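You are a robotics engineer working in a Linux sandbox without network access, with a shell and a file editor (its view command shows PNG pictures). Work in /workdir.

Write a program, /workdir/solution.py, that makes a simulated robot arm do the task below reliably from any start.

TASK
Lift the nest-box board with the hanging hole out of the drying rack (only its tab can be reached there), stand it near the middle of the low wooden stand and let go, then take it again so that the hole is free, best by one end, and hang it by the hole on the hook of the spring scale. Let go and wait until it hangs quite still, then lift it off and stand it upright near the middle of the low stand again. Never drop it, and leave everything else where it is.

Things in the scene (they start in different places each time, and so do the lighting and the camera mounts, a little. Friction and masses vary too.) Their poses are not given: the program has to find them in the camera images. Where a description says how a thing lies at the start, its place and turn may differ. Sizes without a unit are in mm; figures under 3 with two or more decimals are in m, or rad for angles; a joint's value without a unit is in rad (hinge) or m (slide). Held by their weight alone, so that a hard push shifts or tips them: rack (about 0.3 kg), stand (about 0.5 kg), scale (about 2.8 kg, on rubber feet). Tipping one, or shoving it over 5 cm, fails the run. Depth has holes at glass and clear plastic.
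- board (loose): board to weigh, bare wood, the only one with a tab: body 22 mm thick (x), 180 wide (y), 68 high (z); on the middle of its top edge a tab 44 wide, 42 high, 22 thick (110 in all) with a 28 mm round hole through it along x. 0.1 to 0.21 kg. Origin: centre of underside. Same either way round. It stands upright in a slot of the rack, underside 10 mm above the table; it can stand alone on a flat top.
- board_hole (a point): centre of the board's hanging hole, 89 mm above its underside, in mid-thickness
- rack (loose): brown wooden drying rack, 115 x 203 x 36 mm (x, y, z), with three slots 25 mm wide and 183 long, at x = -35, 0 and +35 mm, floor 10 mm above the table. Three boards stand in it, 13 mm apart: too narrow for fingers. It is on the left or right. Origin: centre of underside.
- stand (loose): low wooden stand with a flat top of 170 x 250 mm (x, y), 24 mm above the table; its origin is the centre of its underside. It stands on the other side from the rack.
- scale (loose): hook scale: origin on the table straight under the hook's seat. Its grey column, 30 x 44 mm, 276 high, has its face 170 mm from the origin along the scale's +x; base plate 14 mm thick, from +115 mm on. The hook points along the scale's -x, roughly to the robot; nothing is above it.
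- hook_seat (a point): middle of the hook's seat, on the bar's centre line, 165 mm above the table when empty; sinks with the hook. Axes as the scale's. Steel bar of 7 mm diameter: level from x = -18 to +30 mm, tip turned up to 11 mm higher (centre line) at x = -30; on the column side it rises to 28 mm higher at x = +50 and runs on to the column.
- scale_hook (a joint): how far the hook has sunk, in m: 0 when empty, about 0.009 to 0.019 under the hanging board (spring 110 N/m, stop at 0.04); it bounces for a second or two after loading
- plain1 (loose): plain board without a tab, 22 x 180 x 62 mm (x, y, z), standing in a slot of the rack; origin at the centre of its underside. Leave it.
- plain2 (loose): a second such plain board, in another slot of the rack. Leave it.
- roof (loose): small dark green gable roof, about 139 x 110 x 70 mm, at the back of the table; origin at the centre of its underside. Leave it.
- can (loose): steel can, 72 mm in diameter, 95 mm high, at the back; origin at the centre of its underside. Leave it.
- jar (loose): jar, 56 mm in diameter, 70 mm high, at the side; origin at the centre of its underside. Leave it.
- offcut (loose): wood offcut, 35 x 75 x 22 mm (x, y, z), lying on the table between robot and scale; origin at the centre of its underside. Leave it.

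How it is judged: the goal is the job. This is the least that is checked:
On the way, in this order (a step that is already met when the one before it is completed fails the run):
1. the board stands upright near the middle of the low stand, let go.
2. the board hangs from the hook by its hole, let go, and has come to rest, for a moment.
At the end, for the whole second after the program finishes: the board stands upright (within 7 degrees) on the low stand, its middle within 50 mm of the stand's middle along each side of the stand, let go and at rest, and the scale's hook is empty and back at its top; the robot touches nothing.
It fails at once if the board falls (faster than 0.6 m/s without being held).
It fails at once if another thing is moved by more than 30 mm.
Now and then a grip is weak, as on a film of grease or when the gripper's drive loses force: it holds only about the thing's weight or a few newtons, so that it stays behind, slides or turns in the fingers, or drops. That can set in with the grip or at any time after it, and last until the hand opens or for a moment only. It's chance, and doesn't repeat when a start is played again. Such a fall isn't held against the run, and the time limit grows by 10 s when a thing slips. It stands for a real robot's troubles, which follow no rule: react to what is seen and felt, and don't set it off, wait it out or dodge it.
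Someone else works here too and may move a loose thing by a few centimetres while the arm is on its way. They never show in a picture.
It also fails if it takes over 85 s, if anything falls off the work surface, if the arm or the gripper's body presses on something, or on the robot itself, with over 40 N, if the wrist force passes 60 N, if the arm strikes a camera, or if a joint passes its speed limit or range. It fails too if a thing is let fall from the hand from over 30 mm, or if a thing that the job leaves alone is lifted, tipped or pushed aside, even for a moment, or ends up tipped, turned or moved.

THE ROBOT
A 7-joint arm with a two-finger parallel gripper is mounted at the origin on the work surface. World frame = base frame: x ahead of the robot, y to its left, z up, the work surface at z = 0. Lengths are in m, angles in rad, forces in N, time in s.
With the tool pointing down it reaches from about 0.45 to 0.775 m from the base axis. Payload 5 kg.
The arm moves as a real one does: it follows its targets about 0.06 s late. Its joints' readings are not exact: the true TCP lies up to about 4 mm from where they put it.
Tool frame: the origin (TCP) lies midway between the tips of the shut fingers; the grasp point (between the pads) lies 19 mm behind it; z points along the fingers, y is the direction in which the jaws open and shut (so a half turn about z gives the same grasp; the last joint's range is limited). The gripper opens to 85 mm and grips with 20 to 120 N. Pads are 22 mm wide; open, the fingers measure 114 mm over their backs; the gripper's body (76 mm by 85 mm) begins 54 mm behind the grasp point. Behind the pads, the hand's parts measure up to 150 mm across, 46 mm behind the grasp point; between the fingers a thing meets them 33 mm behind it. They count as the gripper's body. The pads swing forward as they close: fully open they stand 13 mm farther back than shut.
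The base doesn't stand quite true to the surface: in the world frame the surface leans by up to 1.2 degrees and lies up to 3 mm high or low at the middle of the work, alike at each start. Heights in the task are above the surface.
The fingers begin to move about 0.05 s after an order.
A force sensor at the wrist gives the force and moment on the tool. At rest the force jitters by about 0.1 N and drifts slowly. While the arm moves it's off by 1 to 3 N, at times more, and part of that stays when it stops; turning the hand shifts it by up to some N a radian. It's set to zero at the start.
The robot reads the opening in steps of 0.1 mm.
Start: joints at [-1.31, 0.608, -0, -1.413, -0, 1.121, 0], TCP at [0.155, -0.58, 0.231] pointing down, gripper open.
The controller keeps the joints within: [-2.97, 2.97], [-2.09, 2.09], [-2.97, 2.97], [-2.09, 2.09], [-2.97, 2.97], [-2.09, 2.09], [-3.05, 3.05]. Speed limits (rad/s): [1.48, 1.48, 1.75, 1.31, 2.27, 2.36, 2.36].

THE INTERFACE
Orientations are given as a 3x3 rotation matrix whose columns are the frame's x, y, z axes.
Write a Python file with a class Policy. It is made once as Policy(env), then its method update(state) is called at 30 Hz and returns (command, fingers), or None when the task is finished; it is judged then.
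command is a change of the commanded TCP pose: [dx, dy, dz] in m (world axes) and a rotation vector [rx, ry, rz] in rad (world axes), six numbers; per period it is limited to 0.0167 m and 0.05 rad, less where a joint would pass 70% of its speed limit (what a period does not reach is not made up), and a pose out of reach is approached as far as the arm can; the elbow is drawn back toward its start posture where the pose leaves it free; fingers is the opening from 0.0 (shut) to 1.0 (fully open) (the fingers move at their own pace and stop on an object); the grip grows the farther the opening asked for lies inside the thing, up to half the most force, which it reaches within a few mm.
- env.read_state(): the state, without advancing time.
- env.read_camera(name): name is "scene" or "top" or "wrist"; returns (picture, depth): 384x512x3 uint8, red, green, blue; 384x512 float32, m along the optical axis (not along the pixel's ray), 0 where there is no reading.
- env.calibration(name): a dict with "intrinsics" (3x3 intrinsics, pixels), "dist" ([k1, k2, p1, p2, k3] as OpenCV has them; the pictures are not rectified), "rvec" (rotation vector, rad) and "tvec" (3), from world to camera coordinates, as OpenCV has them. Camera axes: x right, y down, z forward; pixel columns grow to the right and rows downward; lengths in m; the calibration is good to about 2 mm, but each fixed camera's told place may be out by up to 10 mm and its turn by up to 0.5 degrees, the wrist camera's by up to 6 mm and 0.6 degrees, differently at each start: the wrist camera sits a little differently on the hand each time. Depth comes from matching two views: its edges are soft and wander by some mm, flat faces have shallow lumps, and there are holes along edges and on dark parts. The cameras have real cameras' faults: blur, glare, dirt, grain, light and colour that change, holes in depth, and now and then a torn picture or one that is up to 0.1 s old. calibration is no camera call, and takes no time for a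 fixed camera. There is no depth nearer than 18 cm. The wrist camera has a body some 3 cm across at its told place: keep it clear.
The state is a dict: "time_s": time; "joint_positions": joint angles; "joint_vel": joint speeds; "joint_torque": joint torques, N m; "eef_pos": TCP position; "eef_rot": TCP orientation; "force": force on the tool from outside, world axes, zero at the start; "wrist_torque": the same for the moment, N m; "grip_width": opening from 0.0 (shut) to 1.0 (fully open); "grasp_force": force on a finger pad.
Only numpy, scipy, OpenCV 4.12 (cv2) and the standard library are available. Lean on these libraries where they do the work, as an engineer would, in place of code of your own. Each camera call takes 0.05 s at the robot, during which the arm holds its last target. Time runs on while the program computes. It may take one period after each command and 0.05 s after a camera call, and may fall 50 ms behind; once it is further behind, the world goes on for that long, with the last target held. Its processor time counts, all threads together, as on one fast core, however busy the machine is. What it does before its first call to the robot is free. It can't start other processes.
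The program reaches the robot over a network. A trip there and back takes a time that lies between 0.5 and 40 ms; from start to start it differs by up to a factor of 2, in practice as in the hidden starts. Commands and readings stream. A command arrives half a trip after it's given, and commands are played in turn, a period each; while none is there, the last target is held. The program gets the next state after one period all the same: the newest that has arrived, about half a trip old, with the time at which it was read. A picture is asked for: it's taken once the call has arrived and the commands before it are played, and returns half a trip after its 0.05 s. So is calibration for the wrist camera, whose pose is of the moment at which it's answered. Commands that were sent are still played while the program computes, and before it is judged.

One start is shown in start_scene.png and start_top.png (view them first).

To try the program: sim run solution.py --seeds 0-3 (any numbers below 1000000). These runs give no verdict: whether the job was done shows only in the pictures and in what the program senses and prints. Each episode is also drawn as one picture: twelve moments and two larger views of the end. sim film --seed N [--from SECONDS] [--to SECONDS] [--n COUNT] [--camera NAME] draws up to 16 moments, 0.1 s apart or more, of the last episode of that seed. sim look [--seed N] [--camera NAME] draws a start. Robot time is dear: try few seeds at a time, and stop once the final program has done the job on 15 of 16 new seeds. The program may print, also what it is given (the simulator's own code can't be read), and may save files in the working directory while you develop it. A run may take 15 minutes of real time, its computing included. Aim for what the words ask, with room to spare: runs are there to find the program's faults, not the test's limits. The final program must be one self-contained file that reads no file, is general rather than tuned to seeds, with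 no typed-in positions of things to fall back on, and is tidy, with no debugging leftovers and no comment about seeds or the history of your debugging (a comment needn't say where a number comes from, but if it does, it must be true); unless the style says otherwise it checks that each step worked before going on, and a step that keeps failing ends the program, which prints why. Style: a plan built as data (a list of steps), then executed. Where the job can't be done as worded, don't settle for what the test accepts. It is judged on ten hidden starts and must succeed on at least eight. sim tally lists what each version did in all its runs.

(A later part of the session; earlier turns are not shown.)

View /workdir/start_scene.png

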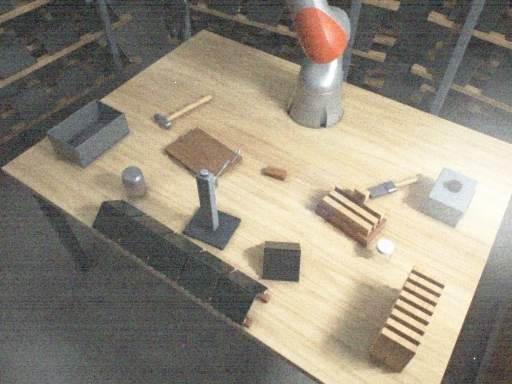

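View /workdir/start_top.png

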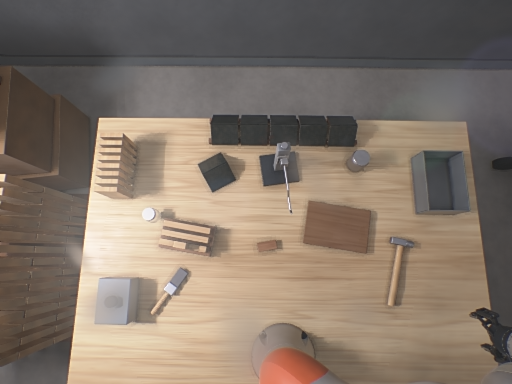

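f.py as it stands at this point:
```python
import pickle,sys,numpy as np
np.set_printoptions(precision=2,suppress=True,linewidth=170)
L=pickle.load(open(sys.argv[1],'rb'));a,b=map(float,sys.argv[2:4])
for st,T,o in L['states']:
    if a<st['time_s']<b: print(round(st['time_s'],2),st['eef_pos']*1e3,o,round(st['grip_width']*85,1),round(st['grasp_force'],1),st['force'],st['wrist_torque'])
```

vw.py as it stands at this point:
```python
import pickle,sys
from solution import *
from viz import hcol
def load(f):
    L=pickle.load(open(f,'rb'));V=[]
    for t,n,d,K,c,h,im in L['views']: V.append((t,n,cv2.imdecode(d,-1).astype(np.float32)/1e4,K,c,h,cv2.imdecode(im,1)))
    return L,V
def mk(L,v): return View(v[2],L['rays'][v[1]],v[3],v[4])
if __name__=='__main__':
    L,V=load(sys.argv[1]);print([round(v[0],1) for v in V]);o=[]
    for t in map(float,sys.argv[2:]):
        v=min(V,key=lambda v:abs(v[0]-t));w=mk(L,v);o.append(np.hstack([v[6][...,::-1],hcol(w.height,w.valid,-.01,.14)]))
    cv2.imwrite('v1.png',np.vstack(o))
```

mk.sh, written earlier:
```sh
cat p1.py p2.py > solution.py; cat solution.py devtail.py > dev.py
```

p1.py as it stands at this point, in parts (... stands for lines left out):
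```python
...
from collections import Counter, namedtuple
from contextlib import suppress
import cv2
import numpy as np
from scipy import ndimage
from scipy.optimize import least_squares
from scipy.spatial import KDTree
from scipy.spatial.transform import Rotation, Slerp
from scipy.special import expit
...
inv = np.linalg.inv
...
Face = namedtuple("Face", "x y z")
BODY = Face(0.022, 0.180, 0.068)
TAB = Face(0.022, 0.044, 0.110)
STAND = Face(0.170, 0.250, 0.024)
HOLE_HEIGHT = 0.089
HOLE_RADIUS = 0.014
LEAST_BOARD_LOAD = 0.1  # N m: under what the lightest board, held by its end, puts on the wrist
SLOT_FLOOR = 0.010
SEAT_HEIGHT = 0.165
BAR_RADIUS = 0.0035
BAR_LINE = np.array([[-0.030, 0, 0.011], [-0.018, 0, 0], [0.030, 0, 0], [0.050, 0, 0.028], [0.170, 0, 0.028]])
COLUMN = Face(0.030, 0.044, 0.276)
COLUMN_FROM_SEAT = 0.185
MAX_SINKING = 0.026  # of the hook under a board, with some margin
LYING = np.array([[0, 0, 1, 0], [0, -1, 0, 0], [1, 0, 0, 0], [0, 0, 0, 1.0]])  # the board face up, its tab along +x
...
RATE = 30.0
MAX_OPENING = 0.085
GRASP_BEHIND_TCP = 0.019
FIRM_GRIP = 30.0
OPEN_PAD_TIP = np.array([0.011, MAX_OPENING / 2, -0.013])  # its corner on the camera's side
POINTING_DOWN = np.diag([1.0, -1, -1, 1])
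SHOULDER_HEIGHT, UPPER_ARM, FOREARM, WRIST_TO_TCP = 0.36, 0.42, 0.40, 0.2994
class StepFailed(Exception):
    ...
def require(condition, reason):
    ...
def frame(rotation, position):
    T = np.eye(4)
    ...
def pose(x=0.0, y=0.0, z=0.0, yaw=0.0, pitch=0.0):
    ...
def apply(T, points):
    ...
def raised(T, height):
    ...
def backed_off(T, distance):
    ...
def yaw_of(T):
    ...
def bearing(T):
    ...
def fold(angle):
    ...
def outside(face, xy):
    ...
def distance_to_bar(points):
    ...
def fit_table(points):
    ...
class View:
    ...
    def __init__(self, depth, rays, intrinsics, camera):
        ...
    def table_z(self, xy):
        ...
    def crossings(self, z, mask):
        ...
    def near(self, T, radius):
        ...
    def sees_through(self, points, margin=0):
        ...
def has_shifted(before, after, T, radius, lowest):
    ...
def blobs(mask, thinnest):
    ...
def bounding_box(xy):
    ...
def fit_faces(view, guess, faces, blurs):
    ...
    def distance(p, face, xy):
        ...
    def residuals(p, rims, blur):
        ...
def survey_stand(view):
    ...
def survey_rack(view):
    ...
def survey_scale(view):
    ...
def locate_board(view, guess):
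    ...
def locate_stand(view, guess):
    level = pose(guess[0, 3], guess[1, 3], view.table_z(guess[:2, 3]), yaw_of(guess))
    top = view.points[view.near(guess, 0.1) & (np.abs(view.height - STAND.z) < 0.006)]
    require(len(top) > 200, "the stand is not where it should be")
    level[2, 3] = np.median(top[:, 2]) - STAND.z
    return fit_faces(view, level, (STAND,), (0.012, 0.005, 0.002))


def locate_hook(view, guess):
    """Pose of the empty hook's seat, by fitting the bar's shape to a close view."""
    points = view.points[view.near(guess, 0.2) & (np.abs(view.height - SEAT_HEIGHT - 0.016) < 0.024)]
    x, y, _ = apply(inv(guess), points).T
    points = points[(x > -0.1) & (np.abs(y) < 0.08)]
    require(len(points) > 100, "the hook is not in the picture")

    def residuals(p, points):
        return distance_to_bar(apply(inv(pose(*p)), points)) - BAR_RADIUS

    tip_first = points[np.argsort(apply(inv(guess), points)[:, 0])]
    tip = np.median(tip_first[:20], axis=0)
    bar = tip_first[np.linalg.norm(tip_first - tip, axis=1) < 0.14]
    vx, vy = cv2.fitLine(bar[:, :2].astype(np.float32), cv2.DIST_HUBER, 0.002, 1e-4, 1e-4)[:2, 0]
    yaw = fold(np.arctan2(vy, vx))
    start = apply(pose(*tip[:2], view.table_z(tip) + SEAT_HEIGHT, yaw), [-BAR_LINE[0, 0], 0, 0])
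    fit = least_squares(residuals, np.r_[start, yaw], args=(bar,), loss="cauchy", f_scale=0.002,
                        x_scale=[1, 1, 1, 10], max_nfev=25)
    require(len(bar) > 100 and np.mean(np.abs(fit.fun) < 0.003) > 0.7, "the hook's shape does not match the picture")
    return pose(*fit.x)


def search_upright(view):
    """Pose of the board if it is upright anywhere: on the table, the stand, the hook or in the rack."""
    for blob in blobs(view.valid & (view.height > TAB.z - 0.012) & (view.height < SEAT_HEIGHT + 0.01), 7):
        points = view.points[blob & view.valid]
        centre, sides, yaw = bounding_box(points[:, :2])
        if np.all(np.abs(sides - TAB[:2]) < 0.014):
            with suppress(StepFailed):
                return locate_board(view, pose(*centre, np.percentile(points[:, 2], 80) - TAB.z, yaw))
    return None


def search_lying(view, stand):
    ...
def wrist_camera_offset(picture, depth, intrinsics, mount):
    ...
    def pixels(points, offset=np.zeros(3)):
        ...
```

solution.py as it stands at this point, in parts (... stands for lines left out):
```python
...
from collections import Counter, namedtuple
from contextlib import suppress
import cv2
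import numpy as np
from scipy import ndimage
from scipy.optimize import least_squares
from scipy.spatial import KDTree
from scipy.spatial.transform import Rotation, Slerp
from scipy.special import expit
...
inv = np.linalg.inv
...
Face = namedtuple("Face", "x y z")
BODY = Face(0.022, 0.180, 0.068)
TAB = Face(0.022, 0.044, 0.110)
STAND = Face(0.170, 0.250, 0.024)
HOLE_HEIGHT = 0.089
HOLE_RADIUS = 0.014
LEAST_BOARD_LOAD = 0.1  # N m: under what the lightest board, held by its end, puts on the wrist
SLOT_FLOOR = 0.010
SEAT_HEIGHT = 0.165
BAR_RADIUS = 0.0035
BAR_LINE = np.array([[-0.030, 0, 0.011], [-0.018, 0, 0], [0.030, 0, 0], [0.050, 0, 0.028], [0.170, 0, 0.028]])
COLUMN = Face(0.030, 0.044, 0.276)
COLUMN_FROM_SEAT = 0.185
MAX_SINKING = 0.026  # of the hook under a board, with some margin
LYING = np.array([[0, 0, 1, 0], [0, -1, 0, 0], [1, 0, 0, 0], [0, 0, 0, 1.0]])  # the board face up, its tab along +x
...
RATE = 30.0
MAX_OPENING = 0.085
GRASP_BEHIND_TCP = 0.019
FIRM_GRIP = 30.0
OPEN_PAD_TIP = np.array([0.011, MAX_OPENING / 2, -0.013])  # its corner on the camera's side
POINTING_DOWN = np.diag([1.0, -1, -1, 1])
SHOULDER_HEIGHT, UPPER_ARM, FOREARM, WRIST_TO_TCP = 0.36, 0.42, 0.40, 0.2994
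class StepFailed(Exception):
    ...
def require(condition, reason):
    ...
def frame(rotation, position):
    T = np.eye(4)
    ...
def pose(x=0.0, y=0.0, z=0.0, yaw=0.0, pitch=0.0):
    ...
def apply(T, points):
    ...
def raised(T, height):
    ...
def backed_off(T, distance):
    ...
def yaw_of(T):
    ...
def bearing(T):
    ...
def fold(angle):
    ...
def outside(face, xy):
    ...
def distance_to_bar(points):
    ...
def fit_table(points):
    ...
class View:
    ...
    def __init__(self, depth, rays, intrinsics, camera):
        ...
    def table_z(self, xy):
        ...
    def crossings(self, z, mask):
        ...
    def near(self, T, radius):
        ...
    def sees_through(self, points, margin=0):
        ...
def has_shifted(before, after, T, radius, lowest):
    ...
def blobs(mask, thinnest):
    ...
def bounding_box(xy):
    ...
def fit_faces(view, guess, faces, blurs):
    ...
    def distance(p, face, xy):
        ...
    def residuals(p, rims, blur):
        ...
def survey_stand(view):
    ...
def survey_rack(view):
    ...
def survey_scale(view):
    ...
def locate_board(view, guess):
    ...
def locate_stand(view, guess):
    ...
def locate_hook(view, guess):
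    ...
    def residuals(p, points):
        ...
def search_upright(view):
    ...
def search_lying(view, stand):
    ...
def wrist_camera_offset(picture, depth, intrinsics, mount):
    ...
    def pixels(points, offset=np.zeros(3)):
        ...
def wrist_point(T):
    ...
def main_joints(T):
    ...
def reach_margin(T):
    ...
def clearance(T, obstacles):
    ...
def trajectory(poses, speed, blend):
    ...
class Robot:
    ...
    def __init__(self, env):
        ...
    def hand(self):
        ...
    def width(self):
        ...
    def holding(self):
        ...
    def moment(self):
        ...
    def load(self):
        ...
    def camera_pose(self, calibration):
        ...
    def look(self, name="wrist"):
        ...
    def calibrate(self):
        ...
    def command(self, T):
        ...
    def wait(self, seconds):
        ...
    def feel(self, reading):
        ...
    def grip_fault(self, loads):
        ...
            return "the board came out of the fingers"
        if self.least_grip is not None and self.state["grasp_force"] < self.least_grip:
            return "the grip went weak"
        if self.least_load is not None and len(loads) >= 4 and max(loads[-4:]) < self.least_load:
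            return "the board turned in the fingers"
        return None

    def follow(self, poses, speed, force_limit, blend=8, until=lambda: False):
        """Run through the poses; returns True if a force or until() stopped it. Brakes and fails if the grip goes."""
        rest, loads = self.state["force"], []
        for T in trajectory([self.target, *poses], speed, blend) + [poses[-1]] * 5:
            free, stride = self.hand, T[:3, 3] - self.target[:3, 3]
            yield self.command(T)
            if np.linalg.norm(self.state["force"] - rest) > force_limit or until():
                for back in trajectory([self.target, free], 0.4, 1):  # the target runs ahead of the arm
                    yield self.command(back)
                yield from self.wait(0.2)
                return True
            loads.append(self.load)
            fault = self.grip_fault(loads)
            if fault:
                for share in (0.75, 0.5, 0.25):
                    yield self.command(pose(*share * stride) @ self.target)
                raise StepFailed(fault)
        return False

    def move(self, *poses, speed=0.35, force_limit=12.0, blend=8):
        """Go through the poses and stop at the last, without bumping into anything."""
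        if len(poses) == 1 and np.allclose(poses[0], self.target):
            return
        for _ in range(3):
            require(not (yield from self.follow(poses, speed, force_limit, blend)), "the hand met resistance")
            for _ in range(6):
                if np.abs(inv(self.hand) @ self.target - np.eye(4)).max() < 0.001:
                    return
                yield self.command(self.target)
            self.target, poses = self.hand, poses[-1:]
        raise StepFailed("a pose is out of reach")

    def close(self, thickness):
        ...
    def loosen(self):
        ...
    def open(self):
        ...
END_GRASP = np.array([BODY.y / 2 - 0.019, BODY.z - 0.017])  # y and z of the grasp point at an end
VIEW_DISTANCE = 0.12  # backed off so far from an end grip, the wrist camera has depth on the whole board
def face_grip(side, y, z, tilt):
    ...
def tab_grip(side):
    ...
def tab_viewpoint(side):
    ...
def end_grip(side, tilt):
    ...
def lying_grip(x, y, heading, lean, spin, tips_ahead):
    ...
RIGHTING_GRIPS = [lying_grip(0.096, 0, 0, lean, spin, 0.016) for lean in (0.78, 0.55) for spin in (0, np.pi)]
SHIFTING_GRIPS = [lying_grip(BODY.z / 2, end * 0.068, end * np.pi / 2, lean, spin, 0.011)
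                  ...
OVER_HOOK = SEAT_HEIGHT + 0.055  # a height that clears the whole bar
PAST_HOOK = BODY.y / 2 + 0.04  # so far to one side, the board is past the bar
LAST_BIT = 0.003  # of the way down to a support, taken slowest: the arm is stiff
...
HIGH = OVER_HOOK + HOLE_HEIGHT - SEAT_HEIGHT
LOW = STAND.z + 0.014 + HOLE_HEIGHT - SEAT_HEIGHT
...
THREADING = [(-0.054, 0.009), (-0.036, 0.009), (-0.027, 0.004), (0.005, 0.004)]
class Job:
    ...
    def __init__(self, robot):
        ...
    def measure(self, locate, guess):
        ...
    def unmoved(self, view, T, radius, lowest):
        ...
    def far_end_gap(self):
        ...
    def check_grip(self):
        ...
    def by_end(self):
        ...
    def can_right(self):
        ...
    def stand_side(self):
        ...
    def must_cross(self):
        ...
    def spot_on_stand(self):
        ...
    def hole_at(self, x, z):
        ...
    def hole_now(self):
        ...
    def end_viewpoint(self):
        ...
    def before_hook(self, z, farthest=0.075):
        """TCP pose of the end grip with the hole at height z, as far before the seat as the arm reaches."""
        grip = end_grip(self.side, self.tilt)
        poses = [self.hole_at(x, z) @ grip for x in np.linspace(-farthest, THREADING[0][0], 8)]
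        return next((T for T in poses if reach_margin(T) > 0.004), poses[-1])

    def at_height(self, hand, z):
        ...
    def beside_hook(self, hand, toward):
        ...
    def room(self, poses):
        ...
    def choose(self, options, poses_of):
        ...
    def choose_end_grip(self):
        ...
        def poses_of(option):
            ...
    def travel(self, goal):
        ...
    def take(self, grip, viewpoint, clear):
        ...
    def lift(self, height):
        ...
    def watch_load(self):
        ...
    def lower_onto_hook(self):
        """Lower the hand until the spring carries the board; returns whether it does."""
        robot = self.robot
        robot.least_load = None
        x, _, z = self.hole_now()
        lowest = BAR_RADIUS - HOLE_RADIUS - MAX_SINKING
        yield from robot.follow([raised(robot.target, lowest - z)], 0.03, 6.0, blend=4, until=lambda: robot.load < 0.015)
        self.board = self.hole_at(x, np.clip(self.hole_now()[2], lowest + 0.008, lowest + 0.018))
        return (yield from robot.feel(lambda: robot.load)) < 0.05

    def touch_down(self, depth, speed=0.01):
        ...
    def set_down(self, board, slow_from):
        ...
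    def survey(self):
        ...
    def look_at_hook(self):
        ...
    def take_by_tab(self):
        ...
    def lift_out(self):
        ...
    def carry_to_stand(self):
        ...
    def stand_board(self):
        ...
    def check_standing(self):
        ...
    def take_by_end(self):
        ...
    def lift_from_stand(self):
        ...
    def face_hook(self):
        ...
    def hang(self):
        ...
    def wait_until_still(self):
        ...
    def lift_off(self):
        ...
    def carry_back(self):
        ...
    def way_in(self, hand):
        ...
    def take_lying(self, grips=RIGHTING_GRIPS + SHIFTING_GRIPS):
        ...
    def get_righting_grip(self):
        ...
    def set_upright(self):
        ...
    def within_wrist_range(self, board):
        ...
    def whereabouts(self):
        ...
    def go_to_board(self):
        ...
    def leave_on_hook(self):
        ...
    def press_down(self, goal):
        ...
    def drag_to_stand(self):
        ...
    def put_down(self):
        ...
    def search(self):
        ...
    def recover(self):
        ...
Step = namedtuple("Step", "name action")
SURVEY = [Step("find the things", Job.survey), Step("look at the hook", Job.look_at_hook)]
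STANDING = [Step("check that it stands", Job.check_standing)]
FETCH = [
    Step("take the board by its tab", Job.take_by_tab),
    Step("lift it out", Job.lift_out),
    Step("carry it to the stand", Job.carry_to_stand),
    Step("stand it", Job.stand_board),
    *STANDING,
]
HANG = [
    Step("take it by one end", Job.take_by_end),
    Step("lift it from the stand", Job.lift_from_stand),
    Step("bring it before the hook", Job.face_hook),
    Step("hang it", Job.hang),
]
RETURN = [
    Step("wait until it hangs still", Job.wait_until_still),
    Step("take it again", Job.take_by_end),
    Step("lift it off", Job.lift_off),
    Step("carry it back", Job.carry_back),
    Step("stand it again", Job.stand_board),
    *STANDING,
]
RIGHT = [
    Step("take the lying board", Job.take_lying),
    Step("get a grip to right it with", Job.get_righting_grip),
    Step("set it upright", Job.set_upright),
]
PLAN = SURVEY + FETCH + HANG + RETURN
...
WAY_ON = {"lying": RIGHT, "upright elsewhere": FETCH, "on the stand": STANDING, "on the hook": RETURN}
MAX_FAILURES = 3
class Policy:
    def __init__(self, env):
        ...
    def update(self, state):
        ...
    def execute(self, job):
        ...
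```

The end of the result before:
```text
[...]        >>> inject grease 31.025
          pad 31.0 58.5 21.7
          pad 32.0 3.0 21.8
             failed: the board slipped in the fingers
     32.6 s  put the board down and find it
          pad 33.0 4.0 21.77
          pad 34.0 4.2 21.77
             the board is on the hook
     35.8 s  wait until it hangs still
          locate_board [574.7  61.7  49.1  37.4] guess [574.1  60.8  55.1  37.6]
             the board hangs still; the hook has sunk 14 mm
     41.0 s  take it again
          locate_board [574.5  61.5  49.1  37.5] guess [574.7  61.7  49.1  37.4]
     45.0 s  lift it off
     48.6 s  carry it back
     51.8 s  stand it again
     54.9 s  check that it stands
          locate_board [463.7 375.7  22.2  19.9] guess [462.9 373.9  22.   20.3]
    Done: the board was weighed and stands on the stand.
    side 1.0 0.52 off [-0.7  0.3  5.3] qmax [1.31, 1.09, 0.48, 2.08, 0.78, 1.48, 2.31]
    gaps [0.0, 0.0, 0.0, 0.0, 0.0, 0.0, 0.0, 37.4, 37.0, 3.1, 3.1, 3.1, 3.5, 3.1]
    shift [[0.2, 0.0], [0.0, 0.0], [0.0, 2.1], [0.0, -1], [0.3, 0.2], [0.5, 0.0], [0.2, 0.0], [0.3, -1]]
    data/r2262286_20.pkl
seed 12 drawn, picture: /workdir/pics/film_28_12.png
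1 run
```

```bash
cd /workdir; python3 f.py data/r2261456_19.pkl 43.9 46.6; python3 f.py data/r2261456_19.pkl 27.0 27.7;  python3 vw.py data/r2260169_18.pkl 4 38.6; python3 - <<'E'
import pickle,numpy as np
np.set_printoptions(precision=2,suppress=True,linewidth=170)
L=pickle.load(open('data/r2262286_20.pkl','rb'))
for st,T,o in L['states'][::6]:
    if abs(st['joint_positions'][3])>2.02: print(round(st['time_s'],2),st['eef_pos']*1e3,T[:3,3]*1e3,st['joint_positions'])
E
```

View /workdir/v1.png

```text
43.92 [ 466.22 -183.77  111.93] 0.0 21.3 58.6 [ 0.13  0.52 -0.57] [-0.75 -0.07 -0.02]
43.96 [ 467.14 -183.66  111.94] 0.0 21.3 58.6 [ 0.29  0.47 -1.13] [-0.75 -0.07 -0.01]
43.99 [ 468.07 -183.56  111.95] 0.0 21.3 58.6 [-0.32  0.43 -1.05] [-0.75 -0.08 -0.01]
44.02 [ 469.   -183.45  111.96] 0.0 21.3 58.6 [ 0.14  0.68 -1.06] [-0.75 -0.07 -0.02]
44.06 [ 469.93 -183.34  111.96] 0.0 21.3 58.6 [ 0.25  0.8  -0.92] [-0.75 -0.07 -0.02]
44.09 [ 470.85 -183.24  111.97] 0.0 21.3 58.6 [ 0.55  0.86 -0.76] [-0.75 -0.07 -0.02]
44.12 [ 471.75 -183.13  111.98] 0.0 21.3 58.6 [ 0.52  0.82 -1.21] [-0.75 -0.08 -0.02]
44.16 [ 472.58 -183.03  111.99] 0.0 21.3 58.6 [ 0.54  0.8  -1.23] [-0.74 -0.07 -0.03]
44.19 [ 473.31 -182.94  111.99] 0.0 21.3 58.6 [ 0.3   0.42 -0.69] [-0.74 -0.08 -0.02]
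44.23 [ 473.93 -182.87  112.  ] 0.0 21.3 58.6 [ 0.79  0.55 -0.69] [-0.74 -0.09 -0.03]
44.26 [ 474.43 -182.81  112.  ] 0.0 21.3 58.6 [ 0.54  0.25 -0.6 ] [-0.74 -0.09 -0.01]
44.29 [ 474.81 -182.77  112.  ] 0.0 21.3 58.6 [ 0.43  0.33 -0.65] [-0.74 -0.08 -0.02]
44.33 [ 475.07 -182.73  112.  ] 0.0 21.3 58.6 [ 0.32  0.3  -0.28] [-0.75 -0.08 -0.02]
44.36 [ 475.23 -182.71  112.  ] 0.0 21.3 58.6 [ 0.29  0.15 -0.59] [-0.75 -0.08 -0.01]
44.39 [ 475.29 -182.71  112.  ] 0.0 21.3 58.6 [ 0.34  0.5  -0.64] [-0.74 -0.07 -0.02]
44.42 [ 475.31 -182.71  112.  ] 0.0 21.3 58.6 [-0.07  0.5  -0.54] [-0.75 -0.08 -0.01]
44.46 [ 475.31 -182.71  112.  ] 0.0 21.3 58.6 [ 0.2   0.31 -0.6 ] [-0.75 -0.08 -0.02]
44.62 [ 475.31 -182.71  112.01] 0.0 21.3 58.6 [ 0.19  0.61 -0.73] [-0.76 -0.08 -0.01]
44.65 [ 475.31 -182.72  111.99] 0.0 21.3 58.6 [ 0.19  0.32 -0.46] [-0.75 -0.07 -0.01]
44.68 [ 475.34 -182.75  111.85] 0.0 21.3 58.6 [ 0.2   0.3  -0.04] [-0.74 -0.08 -0.01]
44.72 [ 475.34 -182.75  111.53] 0.0 21.3 58.6 [ 0.43  0.83 -0.31] [-0.73 -0.07 -0.01]
44.75 [ 475.34 -182.76  110.96] 0.0 21.3 58.6 [0.51 0.6  0.03] [-0.73 -0.07 -0.01]
44.78 [ 475.34 -182.78  110.15] 0.0 21.3 58.6 [ 0.29  0.55 -0.5 ] [-0.73 -0.07 -0.01]
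44.82 [ 475.34 -182.77  109.21] 0.0 21.3 58.6 [ 0.47  0.3  -1.04] [-0.74 -0.08 -0.02]
44.85 [ 475.35 -182.74  108.22] 0.0 21.3 58.6 [ 0.41  0.2  -0.56] [-0.75 -0.07 -0.01]
44.88 [ 475.36 -182.73  107.22] 0.0 21.3 58.6 [ 0.83 -0.1  -0.95] [-0.75 -0.08 -0.01]
44.92 [ 475.36 -182.73  106.21] 0.0 21.3 58.6 [ 0.34  0.09 -1.07] [-0.75 -0.08 -0.01]
44.95 [ 475.36 -182.72  105.21] 0.0 21.3 58.6 [ 0.34  0.43 -1.1 ] [-0.75 -0.08 -0.01]
44.98 [ 475.37 -182.72  104.21] 0.0 21.3 58.6 [ 0.24  0.25 -0.83] [-0.74 -0.08 -0.02]
45.02 [ 475.38 -182.72  103.21] 0.0 21.3 58.6 [ 0.26  0.34 -0.76] [-0.75 -0.07  0.  ]
45.05 [ 475.39 -182.72  102.2 ] 0.0 21.3 58.6 [ 0.66  0.54 -0.93] [-0.75 -0.08 -0.01]
45.08 [ 475.39 -182.72  101.21] 0.0 21.3 58.6 [ 0.77  0.64 -0.69] [-0.75 -0.07 -0.01]
45.12 [ 475.4  -182.72  100.21] 0.0 21.3 58.6 [ 0.45  0.44 -0.89] [-0.75 -0.08 -0.01]
45.15 [ 475.41 -182.72   99.21] 0.0 21.3 58.6 [ 0.26  0.46 -0.72] [-0.75 -0.08 -0.02]
45.18 [ 475.42 -182.72   98.21] 0.0 21.3 58.6 [ 0.14  0.25 -0.78] [-0.75 -0.08 -0.01]
45.22 [ 475.43 -182.72   97.21] 0.0 21.3 58.6 [ 0.2   0.57 -0.62] [-0.72 -0.07 -0.02]
45.25 [ 475.43 -182.72   96.21] 0.0 21.3 58.6 [ 0.03  0.4  -0.6 ] [-0.69 -0.07 -0.02]
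45.28 [ 475.44 -182.71   95.21] 0.0 21.3 58.6 [ 0.56  0.65 -0.16] [-0.69 -0.06 -0.01]
45.32 [ 475.45 -182.71   94.22] 0.0 21.3 58.6 [ 0.3   0.39 -0.31] [-0.67 -0.05 -0.01]
45.35 [ 475.46 -182.7    93.22] 0.0 21.3 58.6 [ 0.24  0.46 -0.05] [-0.63 -0.06 -0.01]
45.38 [ 475.47 -182.69   92.23] 0.0 21.3 58.6 [ 0.19  0.75 -0.13] [-0.62 -0.05 -0.02]
45.42 [ 475.48 -182.68   91.23] 0.0 21.3 58.6 [0.37 0.42 0.4 ] [-0.59 -0.05 -0.02]
45.45 [ 475.49 -182.67   90.23] 0.0 21.3 58.6 [0.14 0.7  0.65] [-0.57 -0.05 -0.02]
45.48 [ 475.5  -182.67   89.24] 0.0 21.3 58.6 [0.68 0.48 0.22] [-0.56 -0.06 -0.02]
45.52 [ 475.51 -182.66   88.25] 0.0 21.3 58.6 [0.97 0.35 0.69] [-0.53 -0.05 -0.02]
45.55 [ 475.46 -182.62   87.57] 0.0 21.3 58.7 [ 0.53 -0.23 -4.26] [-0.74 -0.09 -0.05]
45.58 [ 475.33 -182.54   88.41] 0.0 21.3 58.7 [0.27 0.27 0.4 ] [-0.59 -0.03  0.01]
45.62 [ 475.44 -182.56   89.51] 0.0 21.3 58.7 [0.58 0.81 1.41] [-0.55 -0.02  0.03]
45.65 [ 475.54 -182.59   90.03] 0.0 21.3 58.7 [0.17 0.66 0.83] [-0.58 -0.04  0.03]
45.68 [ 475.56 -182.61   90.2 ] 0.0 21.3 58.7 [0.21 0.33 0.18] [-0.6  -0.03  0.03]
45.72 [ 475.55 -182.6    90.24] 0.0 21.3 58.7 [-0.08  0.09 -0.3 ] [-0.6  -0.03  0.02]
45.75 [ 475.54 -182.6    90.23] 0.0 21.3 58.7 [ 0.11  0.07 -0.14] [-0.61 -0.04  0.01]
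45.78 [ 475.54 -182.6    90.23] 0.0 21.3 58.7 [ 0.08  0.21 -0.43] [-0.62 -0.04  0.01]
45.82 [ 475.53 -182.6    90.22] 0.0 21.3 58.7 [ 0.2   0.29 -0.48] [-0.62 -0.04  0.01]
45.85 [ 475.53 -182.6    90.22] 0.0 21.3 58.7 [ 0.37  0.38 -0.39] [-0.61 -0.04  0.01]
45.88 [ 475.53 -182.6    90.22] 0.0 21.3 58.7 [ 0.01  0.16 -0.15] [-0.61 -0.04 -0.  ]
45.92 [ 475.53 -182.6    90.22] 0.0 21.3 58.7 [ 0.02  0.18 -0.14] [-0.62 -0.05  0.01]
45.95 [ 475.53 -182.6    90.22] 0.0 21.3 58.7 [ 0.36  0.34 -0.34] [-0.62 -0.04  0.01]
45.98 [ 475.53 -182.6    90.22] 0.0 21.3 58.7 [ 0.12  0.24 -0.45] [-0.6  -0.04  0.02]
46.02 [ 475.53 -182.6    90.22] 0.0 21.3 58.7 [ 0.19  0.21 -0.23] [-0.61 -0.05  0.01]
46.05 [ 475.53 -182.6    90.22] 0.0 21.3 58.7 [ 0.12  0.34 -0.55] [-0.62 -0.05  0.01]
46.08 [ 475.53 -182.59   90.22] 0.0 21.3 58.7 [ 0.1   0.19 -0.23] [-0.62 -0.04  0.01]
46.12 [ 475.53 -182.6    90.22] 0.0 21.3 58.7 [ 0.36  0.3  -0.01] [-0.61 -0.04  0.  ]
46.15 [ 475.53 -182.6    90.22] 0.0 21.3 58.7 [ 0.15  0.16 -0.03] [-0.61 -0.05  0.  ]
46.18 [ 475.53 -182.6    90.22] 0.0 21.3 58.7 [ 0.23  0.28 -0.31] [-0.62 -0.04  0.01]
46.22 [ 475.53 -182.6    90.22] 0.0 21.3 58.7 [ 0.27  0.26 -0.09] [-0.61 -0.05 -0.  ]
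46.25 [ 475.53 -182.61   90.21] 0.0 21.3 58.7 [ 0.13  0.52 -0.39] [-0.6  -0.05 -0.01]
46.28 [ 475.52 -182.61   90.21] 0.0 21.3 58.7 [ 0.25  0.58 -0.14] [-0.58 -0.06 -0.02]
46.32 [ 475.52 -182.63   90.21] 0.0 21.3 58.7 [ 0.09  0.6  -0.36] [-0.58 -0.06 -0.03]
46.35 [ 475.51 -182.63   90.21] 0.0 21.3 58.7 [ 0.33  0.45 -0.39] [-0.58 -0.07 -0.02]
46.38 [ 475.51 -182.65   90.2 ] 0.0 21.3 58.7 [ 0.66  0.33 -0.28] [-0.58 -0.06 -0.04]
46.42 [ 475.5  -182.66   90.2 ] 0.0 21.3 58.7 [ 0.31  0.71 -0.1 ] [-0.58 -0.06 -0.03]
46.45 [ 475.5  -182.68   90.2 ] 0.0 21.3 58.7 [ 0.53  0.78 -0.24] [-0.58 -0.06 -0.03]
46.48 [ 475.49 -182.68   90.19] 0.0 21.3 58.7 [ 0.32  0.69 -0.19] [-0.58 -0.06 -0.03]
46.52 [ 475.49 -182.69   90.19] 0.0 21.3 58.7 [ 0.38  0.52 -0.22] [-0.58 -0.07 -0.03]
46.55 [ 475.49 -182.69   90.19] 0.0 21.3 58.7 [ 0.24  0.43 -0.35] [-0.58 -0.06 -0.03]
46.58 [ 475.49 -182.69   90.19] 0.0 21.3 58.7 [ 0.51  0.55 -0.09] [-0.57 -0.06 -0.04]
27.02 [ 384.93 -282.47   68.93] 0.0 21.3 58.5 [ 0.9   0.84 -0.71] [-0.73  0.24 -0.01]
27.05 [ 385.68 -276.51   68.95] 0.0 21.3 58.5 [-0.17 -0.41 -0.88] [-0.73  0.23 -0.01]
27.08 [ 386.42 -270.55   68.98] 0.0 21.3 58.5 [ 0.39 -0.99 -0.48] [-0.74  0.21 -0.01]
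27.12 [ 387.16 -264.59   69.02] 0.0 21.3 58.9 [ 1.   -0.36  0.09] [-0.68  0.1  -0.08]
27.15 [ 387.91 -258.63   69.05] 0.0 21.3 58.8 [ 0.42  0.2  -0.72] [-0.65  0.16 -0.  ]
27.18 [ 388.65 -252.68   69.07] 0.0 21.2 62.0 [ 1.2  -1.73 -6.42] [-2.13  0.37 -0.03]
27.22 [ 389.4  -246.75   69.09] 0.0 21.6 27.0 [ 0.8  -0.89 -0.46] [-0.65  0.11 -0.01]
27.25 [ 390.16 -241.62   69.18] 0.0 21.7 13.6 [ 6.84 11.82 -1.07] [-0.08 -0.11 -0.04]
27.28 [ 390.54 -241.13   69.31] 0.0 21.7 12.8 [ 5.56 10.38 -0.39] [-0.18 -0.09 -0.04]
27.32 [ 390.14 -245.4    69.28] 0.0 21.7 12.8 [ 2.72  3.73 -1.05] [-0.51  0.04 -0.02]
27.35 [ 389.24 -251.57   69.15] 0.0 21.7 12.8 [-2.21 -4.16 -1.52] [-1.    0.2  -0.02]
27.38 [ 388.33 -256.18   68.99] 0.0 21.7 12.8 [-2.84 -5.14 -1.06] [-1.06  0.27  0.  ]
27.42 [ 387.86 -258.2    68.93] 0.0 21.7 12.8 [-1.15 -2.24 -0.91] [-0.89  0.23  0.  ]
27.45 [ 387.76 -258.73   68.95] 0.0 21.7 11.8 [-0.02  0.06 -1.1 ] [-0.79  0.19 -0.01]
27.48 [ 387.83 -258.71   68.98] 0.0 21.8 10.5 [ 0.46  0.51 -0.91] [-0.74  0.17 -0.01]
27.52 [ 387.87 -258.63   69.  ] 0.0 21.8 9.2 [ 0.54  0.37 -1.17] [-0.73  0.17 -0.01]
27.55 [ 387.91 -258.61   69.  ] 0.0 21.8 7.9 [ 0.52  0.64 -1.09] [-0.74  0.16 -0.02]
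27.58 [ 387.93 -258.59   69.01] 0.0 21.8 6.6 [ 0.53  0.46 -1.29] [-0.74  0.16 -0.01]
27.62 [ 387.94 -258.58   69.01] 0.0 21.8 5.3 [ 0.67  0.23 -1.03] [-0.73  0.16 -0.02]
27.65 [ 387.95 -258.57   69.01] 0.0 21.8 4.2 [ 0.51  0.5  -1.03] [-0.72  0.16 -0.01]
27.68 [ 387.95 -258.56   69.01] 0.0 21.8 3.4 [ 0.37  0.54 -0.91] [-0.69  0.16 -0.01]
[0.0, 0.0, 0.0, 4.0, 4.0, 6.5, 6.5, 7.7, 8.8, 9.7, 9.7, 14.5, 14.5, 20.1, 20.1, 20.1, 20.1, 21.3, 21.3, 22.6, 23.6, 24.5, 24.5, 25.6, 25.6, 31.1, 31.1, 31.1, 31.1, 32.3, 32.3, 33.5, 34.5, 35.5, 35.5, 36.5, 39.7, 39.7, 39.7, 39.7, 39.7, 52.5, 52.5, 52.5, 52.5, 53.6, 53.6, 54.7, 55.7, 56.7, 56.7, 57.7, 61.0, 61.0, 61.0, 61.0, 61.0, 73.8, 73.8, 73.8, 73.8, 74.7, 74.7, 75.9, 76.9, 77.8, 77.8, 78.9, 82.1, 82.1, 82.1, 82.1, 82.1]
28.23 [470.62  75.61  68.93] [472.68  65.94  70.07] [ 0.84  0.71 -0.44 -2.05 -0.64  0.41  2.03]
28.43 [471.76  61.92  68.89] [473.12  60.82  70.06] [ 0.82  0.71 -0.46 -2.07 -0.65  0.38  2.01]
28.84 [471.91  60.69  68.86] [473.12  60.82  71.35] [ 0.82  0.71 -0.46 -2.07 -0.65  0.37  2.01]
29.04 [471.74  60.64  74.43] [473.17  60.87  85.42] [ 0.82  0.7  -0.46 -2.07 -0.65  0.39  2.  ]
29.24 [473.33  62.01  92.78] [478.95  65.31 105.56] [ 0.81  0.65 -0.45 -2.07 -0.64  0.43  1.96]
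29.44 [480.15  67.43 110.97] [486.08  70.79 116.71] [ 0.8   0.61 -0.43 -2.05 -0.62  0.49  1.92]
29.64 [486.81  72.64 116.18] [489.77  73.62 117.06] [ 0.79  0.6  -0.41 -2.02 -0.61  0.51  1.91]
48.92 [485.9   72.39 116.09] [483.95  69.58 115.14] [ 0.82  0.61 -0.45 -2.03 -0.57  0.5   1.88]
49.12 [479.12  67.06 109.24] [476.73  65.1  100.71] [ 0.83  0.62 -0.46 -2.05 -0.58  0.47  1.89]
49.33 [472.07  66.65  92.1 ] [471.7   75.33  83.36] [ 0.85  0.66 -0.48 -2.07 -0.59  0.43  1.93]
49.52 [469.39  85.48  77.41] [469.27 103.94  76.11] [ 0.88  0.7  -0.46 -2.04 -0.57  0.44  1.98]
```

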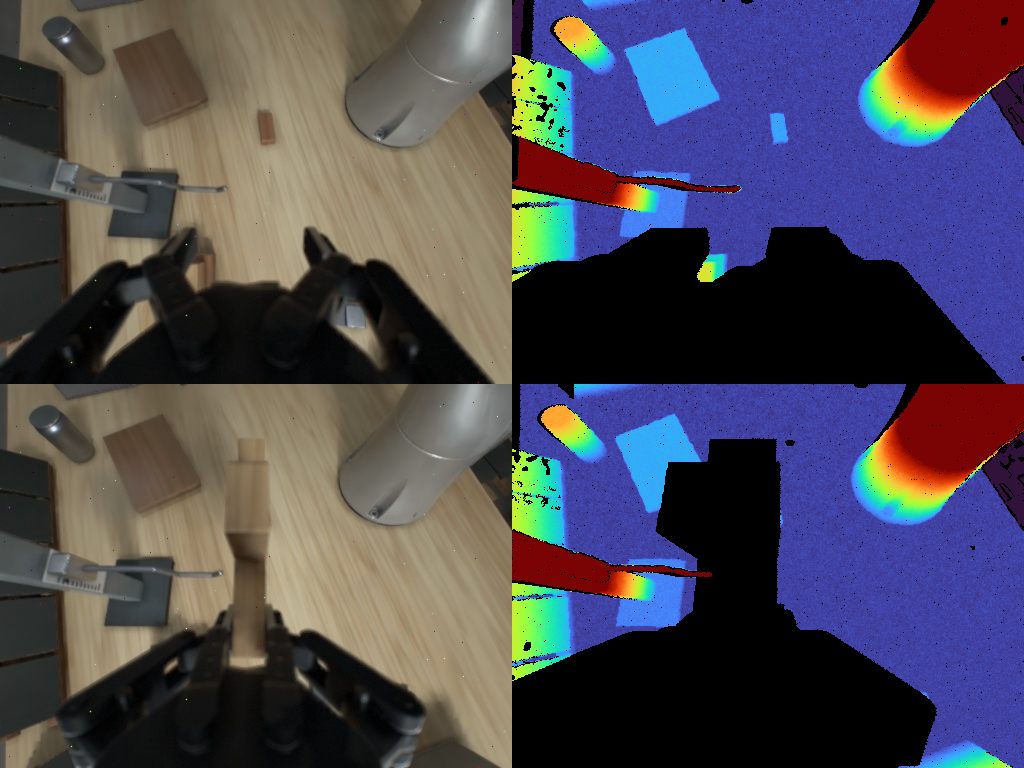

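```bash
cd /workdir; python3 - <<'E'
def rep(s,a,b):
    assert s.count(a)==1,(s.count(a),a);return s.replace(a,b)
def between(s,a,b,new):
    i=s.index(a);j=s.index(b,i);return s[:i]+new+s[j:]
s=open('p1.py').read()
s=between(s,"def locate_hook(","def search_upright(",'''def locate_hook(view, guess):
    """Pose of the empty hook's seat, by fitting the bar's shape to a close view; its tip may be hidden."""
    points = view.points[view.near(guess, 0.2) & (np.abs(view.height - SEAT_HEIGHT - 0.016) < 0.024)]
    x, y, _ = apply(inv(guess), points).T
    bar = points[(x > -0.1) & (x < 0.09) & (np.abs(y) < 0.08)]
    require(len(bar) > 100, "the hook is not in the picture")

    def residuals(params, points):
        return distance_to_bar(apply(inv(pose(*params)), points)) - BAR_RADIUS

    vx, vy, *through = cv2.fitLine(bar[:, :2].astype(np.float32), cv2.DIST_HUBER, 0.002, 1e-4, 1e-4).ravel()
    yaw = fold(np.arctan2(vy, vx))
    line = pose(*through, view.table_z(through) + SEAT_HEIGHT, yaw)
    starts = [np.r_[apply(line, [along, 0, 0]), yaw] for along in np.arange(-0.1, 0.06, 0.004)]
    start = min(starts, key=lambda params: np.minimum(np.abs(residuals(params, bar[::3])), 0.01).sum())
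    x, y, _ = apply(inv(pose(*start)), points).T
    bar = points[(np.abs(x - 0.04) < 0.085) & (np.abs(y) < 0.02)]
    require(len(bar) > 100, "the hook is not in the picture")
    fit = least_squares(residuals, start, args=(bar,), loss="cauchy", f_scale=0.002, x_scale=[1, 1, 1, 10], max_nfev=25)
    require(np.mean(np.abs(fit.fun) < 0.003) > 0.7, "the hook's shape does not match the picture")
    return pose(*fit.x)


''')
open('p1.py','w').write(s)
s=open('p2.py').read()
s=between(s,"    def follow(self","            loads.append(self.load)",'''    def follow(self, poses, speed, force_limit, blend=8, patience=1, until=lambda: False):
        """Run through the poses, or until() holds; brakes and fails if the grip goes.

        Returns True if it was stopped by a force over the limit for patience periods.
        """
        rest, loads, pushed = self.state["force"], [], 0
        for T in trajectory([self.target, *poses], speed, blend) + [poses[-1]] * 5:
            if not pushed:
                free = self.hand
            stride = T[:3, 3] - self.target[:3, 3]
            yield self.command(T)
            pushed = pushed + 1 if np.linalg.norm(self.state["force"] - rest) > force_limit else 0
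            if pushed == patience:
                for back in trajectory([self.target, free], 0.3, 1):  # the target runs ahead of the arm
                    yield self.command(back)
                yield from self.wait(0.2)
                return True
            if until():
                break
''')
s=rep(s,"force_limit, blend)),","force_limit, blend, patience=2)),")
s=rep(s,"until=lambda: robot.load < 0.015)","until=lambda: robot.load < 0.045)")
s=rep(s,"robot.load)) < 0.05","robot.load)) < 0.08")
s=rep(s,"reach_margin(T) > 0.004), poses[-1])","reach_margin(T) > 0.008), poses[-1])")
open('p2.py','w').write(s)
E
sh mk.sh; cat > t4.py <<'E'
from vw import *
import glob,time
np.set_printoptions(precision=1,suppress=True,linewidth=170)
sh=lambda T:np.r_[T[:3,3]*1e3,np.degrees(yaw_of(T))]
L,V=load('data/r2260169_18.pkl');seat=L['info']['seat']
for t in(4,39.7,61):
    w=mk(L,min(V,key=lambda v:abs(v[0]-t)))
    for d in((0,0,0),(.035,0,.1),(-.035,.02,-.1),(0,-.04,0)):
        t0=time.time();print(t,sh(locate_hook(w,seat@pose(d[0],d[1],0,d[2]))),round(time.time()-t0,2))
for f in sorted(glob.glob('data/r22[56]*'))[-4:]:
    L,V=load(f)
    for b,a,T,r,lo in L.get('pairs',[])[:8]:
        A=mk(L,V[a]);o=[]
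        for d in((0,0),(.015,0),(-.015,0),(0,.015),(0,-.015)):
            v=list(V[b]);v[4]=T@pose(*d)@inv(T)@v[4];o.append(int(has_shifted(mk(L,v),A,T,r,lo)))
        print(round(V[a][0]),r,o,end=' | ')
    print()
E
python3 t4.py
```

```text
4 [477.6 150.3 163.2 -17. ] 0.02
4 [477.6 150.4 163.2 -17. ] 0.02
4 [477.6 150.3 163.2 -17. ] 0.02
4 [477.6 150.3 163.2 -17. ] 0.01
39.7 [478.2 150.7 163.3 -17.6] 0.01
39.7 [478.2 150.8 163.3 -17.6] 0.02
39.7 [478.2 150.7 163.3 -17.6] 0.01
39.7 [478.2 150.7 163.3 -17.6] 0.01
61 [477.8 150.5 163.3 -17.1] 0.01
61 [477.8 150.6 163.3 -17.3] 0.01
61 [477.8 150.5 163.2 -17.1] 0.01
61 [477.8 150.5 163.3 -17.1] 0.01
8 0.13 [0, 1, 1, 1, 1] | 9 0.13 [0, 1, 1, 0, 1] | 23 0.13 [0, 1, 1, 1, 1] | 24 0.13 [0, 0, 1, 0, 1] | 37 0.13 [0, 1, 1, 1, 1] | 38 0.13 [0, 0, 1, 0, 1] | 51 0.13 [0, 1, 1, 1, 1] | 52 0.13 [0, 0, 1, 0, 1] | 
8 0.13 [0, 1, 1, 1, 1] | 9 0.13 [0, 1, 1, 0, 1] | 23 0.13 [0, 1, 1, 1, 1] | 24 0.13 [0, 0, 1, 0, 1] | 33 0.13 [0, 1, 1, 1, 1] | 35 0.13 [0, 0, 1, 0, 1] | 55 0.13 [0, 1, 1, 1, 1] | 56 0.13 [0, 0, 1, 0, 1] | 
8 0.13 [0, 1, 1, 1, 1] | 9 0.13 [0, 1, 1, 1, 0] | 23 0.13 [0, 1, 1, 1, 1] | 24 0.13 [0, 1, 0, 1, 0] | 36 0.13 [0, 1, 1, 1, 1] | 37 0.13 [0, 1, 0, 1, 0] | 40 0.1 [0, 1, 1, 1, 1] | 42 0.1 [0, 1, 1, 1, 1] | 
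7 0.13 [0, 1, 1, 1, 1] | 8 0.13 [0, 1, 1, 0, 1] | 23 0.13 [0, 1, 1, 1, 1] | 24 0.13 [0, 0, 1, 0, 1] | 29 0.1 [0, 1, 1, 1, 1] | 30 0.1 [0, 1, 1, 1, 1] | 43 0.13 [0, 1, 1, 1, 1] | 44 0.13 [0, 0, 1, 1, 1] |
```

```bash
cd /workdir; rm -f data/r224* data/r2251* data/r22520* data/r2258*; sim run dev.py --seeds 10,11,13-16 > o.txt; grep -v 'locate_stand\|locate_board\|^shift\|drawn' o.txt
```

```text
seed 10: ran (56.98 s, 1.5 s of it while the program computed)
  peaks (forces smoothed over 0.04 s; joint_speed as a share of its limit): {'wrist_N': 4.97, 'joint_speed': 0.67}
  printed:
      0.0 s  find the things
      0.6 s  look at the hook
          locate_hook [477.9 150.7 163.1 -17.3] guess [484.2 151.5 165.  -14.8]
      4.0 s  take the board by its tab
      9.6 s  lift it out
     11.4 s  carry it to the stand
     14.4 s  stand it
     20.9 s  check that it stands
     20.9 s  take it by one end
     25.1 s  lift it from the stand
     26.2 s  bring it before the hook
          locate_hook [477.9 150.7 163.2 -17.3] guess [477.9 150.7 163.1 -17.3]
     31.9 s  hang it
     36.5 s  wait until it hangs still
             the board hangs still; the hook has sunk 15 mm
     39.0 s  take it again
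     42.9 s  lift it off
     46.5 s  carry it back
     51.5 s  stand it again
     54.7 s  check that it stands
    Done: the board was weighed and stands on the stand.
    side 1.0 0.52 off [ 4.9  3.8 -1.3] qmax [1.31, 1.0, 0.28, 1.76, 0.38, 1.53, 2.65]
    gaps [0.0, 0.0, 0.0, 0.0, 0.0, 0.0, 0.0, 0.0, 0.0, 0.0, 0.0, 1.0, 0.7]
    shift [[0.1, 0.0], [0.0, 0.0], [0.0, 1.3], [0.0, -1], [0.3, 0.0], [0.3, 0.0], [0.1, 0.0], [0.2, -1]]
    data/r2263685_14.pkl
seed 11: ran (51.6 s, 1.62 s of it while the program computed)
  peaks (forces smoothed over 0.04 s; joint_speed as a share of its limit): {'wrist_N': 6.75, 'joint_speed': 0.69}
  printed:
      0.0 s  find the things
      0.6 s  look at the hook
          locate_hook [ 464.2 -122.1  163.3    6.6] guess [ 460.  -121.8  165.     8.5]
      4.2 s  take the board by its tab
      9.9 s  lift it out
     11.7 s  carry it to the stand
     14.3 s  stand it
     21.0 s  check that it stands
     21.0 s  take it by one end
     25.4 s  lift it from the stand
     26.5 s  bring it before the hook
     29.4 s  hang it
     33.9 s  wait until it hangs still
             the board hangs still; the hook has sunk 10 mm
     36.3 s  take it again
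     40.3 s  lift it off
     43.9 s  carry it back
     45.9 s  stand it again
     49.3 s  check that it stands
    Done: the board was weighed and stands on the stand.
    side -1.0 0.52 off [ 6.  -1.8 -0.7] qmax [1.31, 0.86, 0.51, 1.9, 0.51, 1.38, 2.54]
    gaps [0.0, 0.0, 0.0, 0.0, 0.0, 0.0, 0.0, 0.0, 0.0, 0.0, 0.0, 0.0, 0.0]
    shift [[0.2, 0.0], [0.2, 0.0], [0.0, 0.0], [0.0, -1], [0.4, 0.0], [0.5, 0.0], [0.0, 0.0], [0.2, -1]]
    data/r2263607_13.pkl
seed 13: ran (58.73 s, 1.55 s of it while the program computed)
  peaks (forces smoothed over 0.04 s; joint_speed as a share of its limit): {'wrist_N': 10.34, 'joint_speed': 0.66}; upsets: ['stand was moved 32 mm at 13.3 s']
  printed:
      0.0 s  find the things
             failed: the scale was not found
      0.0 s  find the things
      1.1 s  look at the hook
          locate_hook [568.7  34.2 163.6  -7.9] guess [588.   42.5 165.   -5.7]
      4.2 s  take the board by its tab
      9.4 s  lift it out
     11.2 s  carry it to the stand
     14.0 s  stand it
     21.4 s  check that it stands
     21.4 s  take it by one end
     25.5 s  lift it from the stand
             failed: the grip went weak
     25.8 s  put the board down and find it
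             the board is on the stand
     27.5 s  check that it stands
     28.1 s  take it by one end
     32.4 s  lift it from the stand
     33.4 s  bring it before the hook
     36.8 s  hang it
     41.4 s  wait until it hangs still
             the board hangs still; the hook has sunk 13 mm
     43.8 s  take it again
     47.6 s  lift it off
     51.2 s  carry it back
     53.7 s  stand it again
     56.7 s  check that it stands
    Done: the board was weighed and stands on the stand.
    side 1.0 0.52 off [ 1.3 -3.   4.4] qmax [1.31, 1.05, 0.31, 1.82, 0.51, 1.42, 2.38]
    gaps [0.0, 0.0, 0.0, 0.0, 0.0, 0.0, 0.0, 0.0, 0.0, 0.0, 4.5, 4.0, 4.0, 4.1, 4.0]
    shift [[0.3, 0.0], [0.1, -1], [0.0, 0.0], [0.0, -1], [0.0, 0.0], [0.0, -1], [0.5, 0.0], [0.6, 0.0], [0.1, 0.0], [0.2, -1]]
    data/r2263771_16.pkl
seed 14: ran (53.4 s, 1.43 s of it while the program computed)
  peaks (forces smoothed over 0.04 s; joint_speed as a share of its limit): {'wrist_N': 8.75, 'joint_speed': 0.68}
  printed:
      0.0 s  find the things
      0.7 s  look at the hook
          locate_hook [496.5 -25.6 163.9 -13.6] guess [499.7 -13.5 165.  -11.3]
      3.7 s  take the board by its tab
      9.8 s  lift it out
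     11.6 s  carry it to the stand
     14.8 s  stand it
     21.6 s  check that it stands
     21.6 s  take it by one end
     26.2 s  lift it from the stand
     27.3 s  bring it before the hook
     30.6 s  hang it
     35.3 s  wait until it hangs still
             the board hangs still; the hook has sunk 15 mm
     37.6 s  take it again
     41.6 s  lift it off
     45.4 s  carry it back
     47.8 s  stand it again
     51.0 s  check that it stands
    Done: the board was weighed and stands on the stand.
    side 1.0 0.52 off [ 4.  -1.5  2.3] qmax [1.31, 1.0, 0.34, 1.81, 0.49, 1.32, 2.43]
    gaps [0.0, 0.0, 0.0, 0.0, 0.0, 0.0, 0.0, 0.0, 1.0, 0.3, 0.3, 1.0, 1.0]
    shift [[0.3, 0.0], [0.1, 0.0], [0.0, 0.0], [0.0, -1], [0.3, 0.0], [0.6, 0.0], [0.0, 0.0], [0.0, -1]]
    data/r2263700_15.pkl
seed 15: ran (52.23 s, 1.42 s of it while the program computed)
  peaks (forces smoothed over 0.04 s; joint_speed as a share of its limit): {'wrist_N': 7.34, 'joint_speed': 0.69}
  printed:
      0.0 s  find the things
      0.7 s  look at the hook
          locate_hook [520.9  10.2 160.9  -7.4] guess [526.2  12.3 165.   -7.1]
      4.0 s  take the board by its tab
      9.7 s  lift it out
     11.5 s  carry it to the stand
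     14.3 s  stand it
     21.1 s  check that it stands
     21.1 s  take it by one end
     25.3 s  lift it from the stand
     26.4 s  bring it before the hook
     29.7 s  hang it
     34.3 s  wait until it hangs still
             the board hangs still; the hook has sunk 11 mm
     36.6 s  take it again
     40.6 s  lift it off
     44.2 s  carry it back
     46.5 s  stand it again
     50.0 s  check that it stands
    Done: the board was weighed and stands on the stand.
    side -1.0 0.52 off [0.  5.5 5.4] qmax [1.31, 0.85, 0.59, 1.96, 0.47, 1.13, 2.32]
    gaps [0.0, 0.0, 0.0, 0.0, 0.0, 0.0, 0.0, 0.0, 0.0, 0.0, 0.3, 0.2, 0.5]
    shift [[0.1, 0.1], [0.0, 0.0], [0.0, 0.0], [0.0, -1], [1.0, 0.1], [1.1, 0.1], [0.3, 0.0], [0.7, -1]]
    data/r2264358_17.pkl
seed 16: ran (52.85 s, 1.08 s of it while the program computed)
  peaks (forces smoothed over 0.04 s; joint_speed as a share of its limit): {'wrist_N': 12.24, 'joint_speed': 0.69}; upsets: ['stand was moved 20 mm at 12.9 s']
  printed:
      0.0 s  find the things
      0.7 s  look at the hook
          locate_hook [472.3 -69.2 163.1 -13.8] guess [467.  -75.1 165.   -9.9]
      3.6 s  take the board by its tab
      9.0 s  lift it out
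     10.8 s  carry it to the stand
     13.5 s  stand it
     20.4 s  check that it stands
     20.4 s  take it by one end
     24.7 s  lift it from the stand
     25.8 s  bring it before the hook
     29.8 s  hang it
     34.3 s  wait until it hangs still
             the board hangs still; the hook has sunk 9 mm
     36.7 s  take it again
     40.7 s  lift it off
     44.3 s  carry it back
     47.3 s  stand it again
     50.6 s  check that it stands
    Done: the board was weighed and stands on the stand.
    side 1.0 0.52 off [4.6 1.  4.4] qmax [1.31, 0.93, 0.41, 1.92, 0.53, 1.23, 2.45]
    gaps [0.0, 0.0, 0.0, 0.0, 0.0, 0.0, 0.0, 0.0, 1.8, 1.7, 2.1, 1.8, 2.5]
    shift [[0.2, 0.0], [0.0, -1], [0.0, 1.3], [0.0, -1], [0.2, 0.0], [0.2, 0.0], [0.0, 0.7], [0.0, -1]]
    data/r2264447_18.pkl
6 run
```

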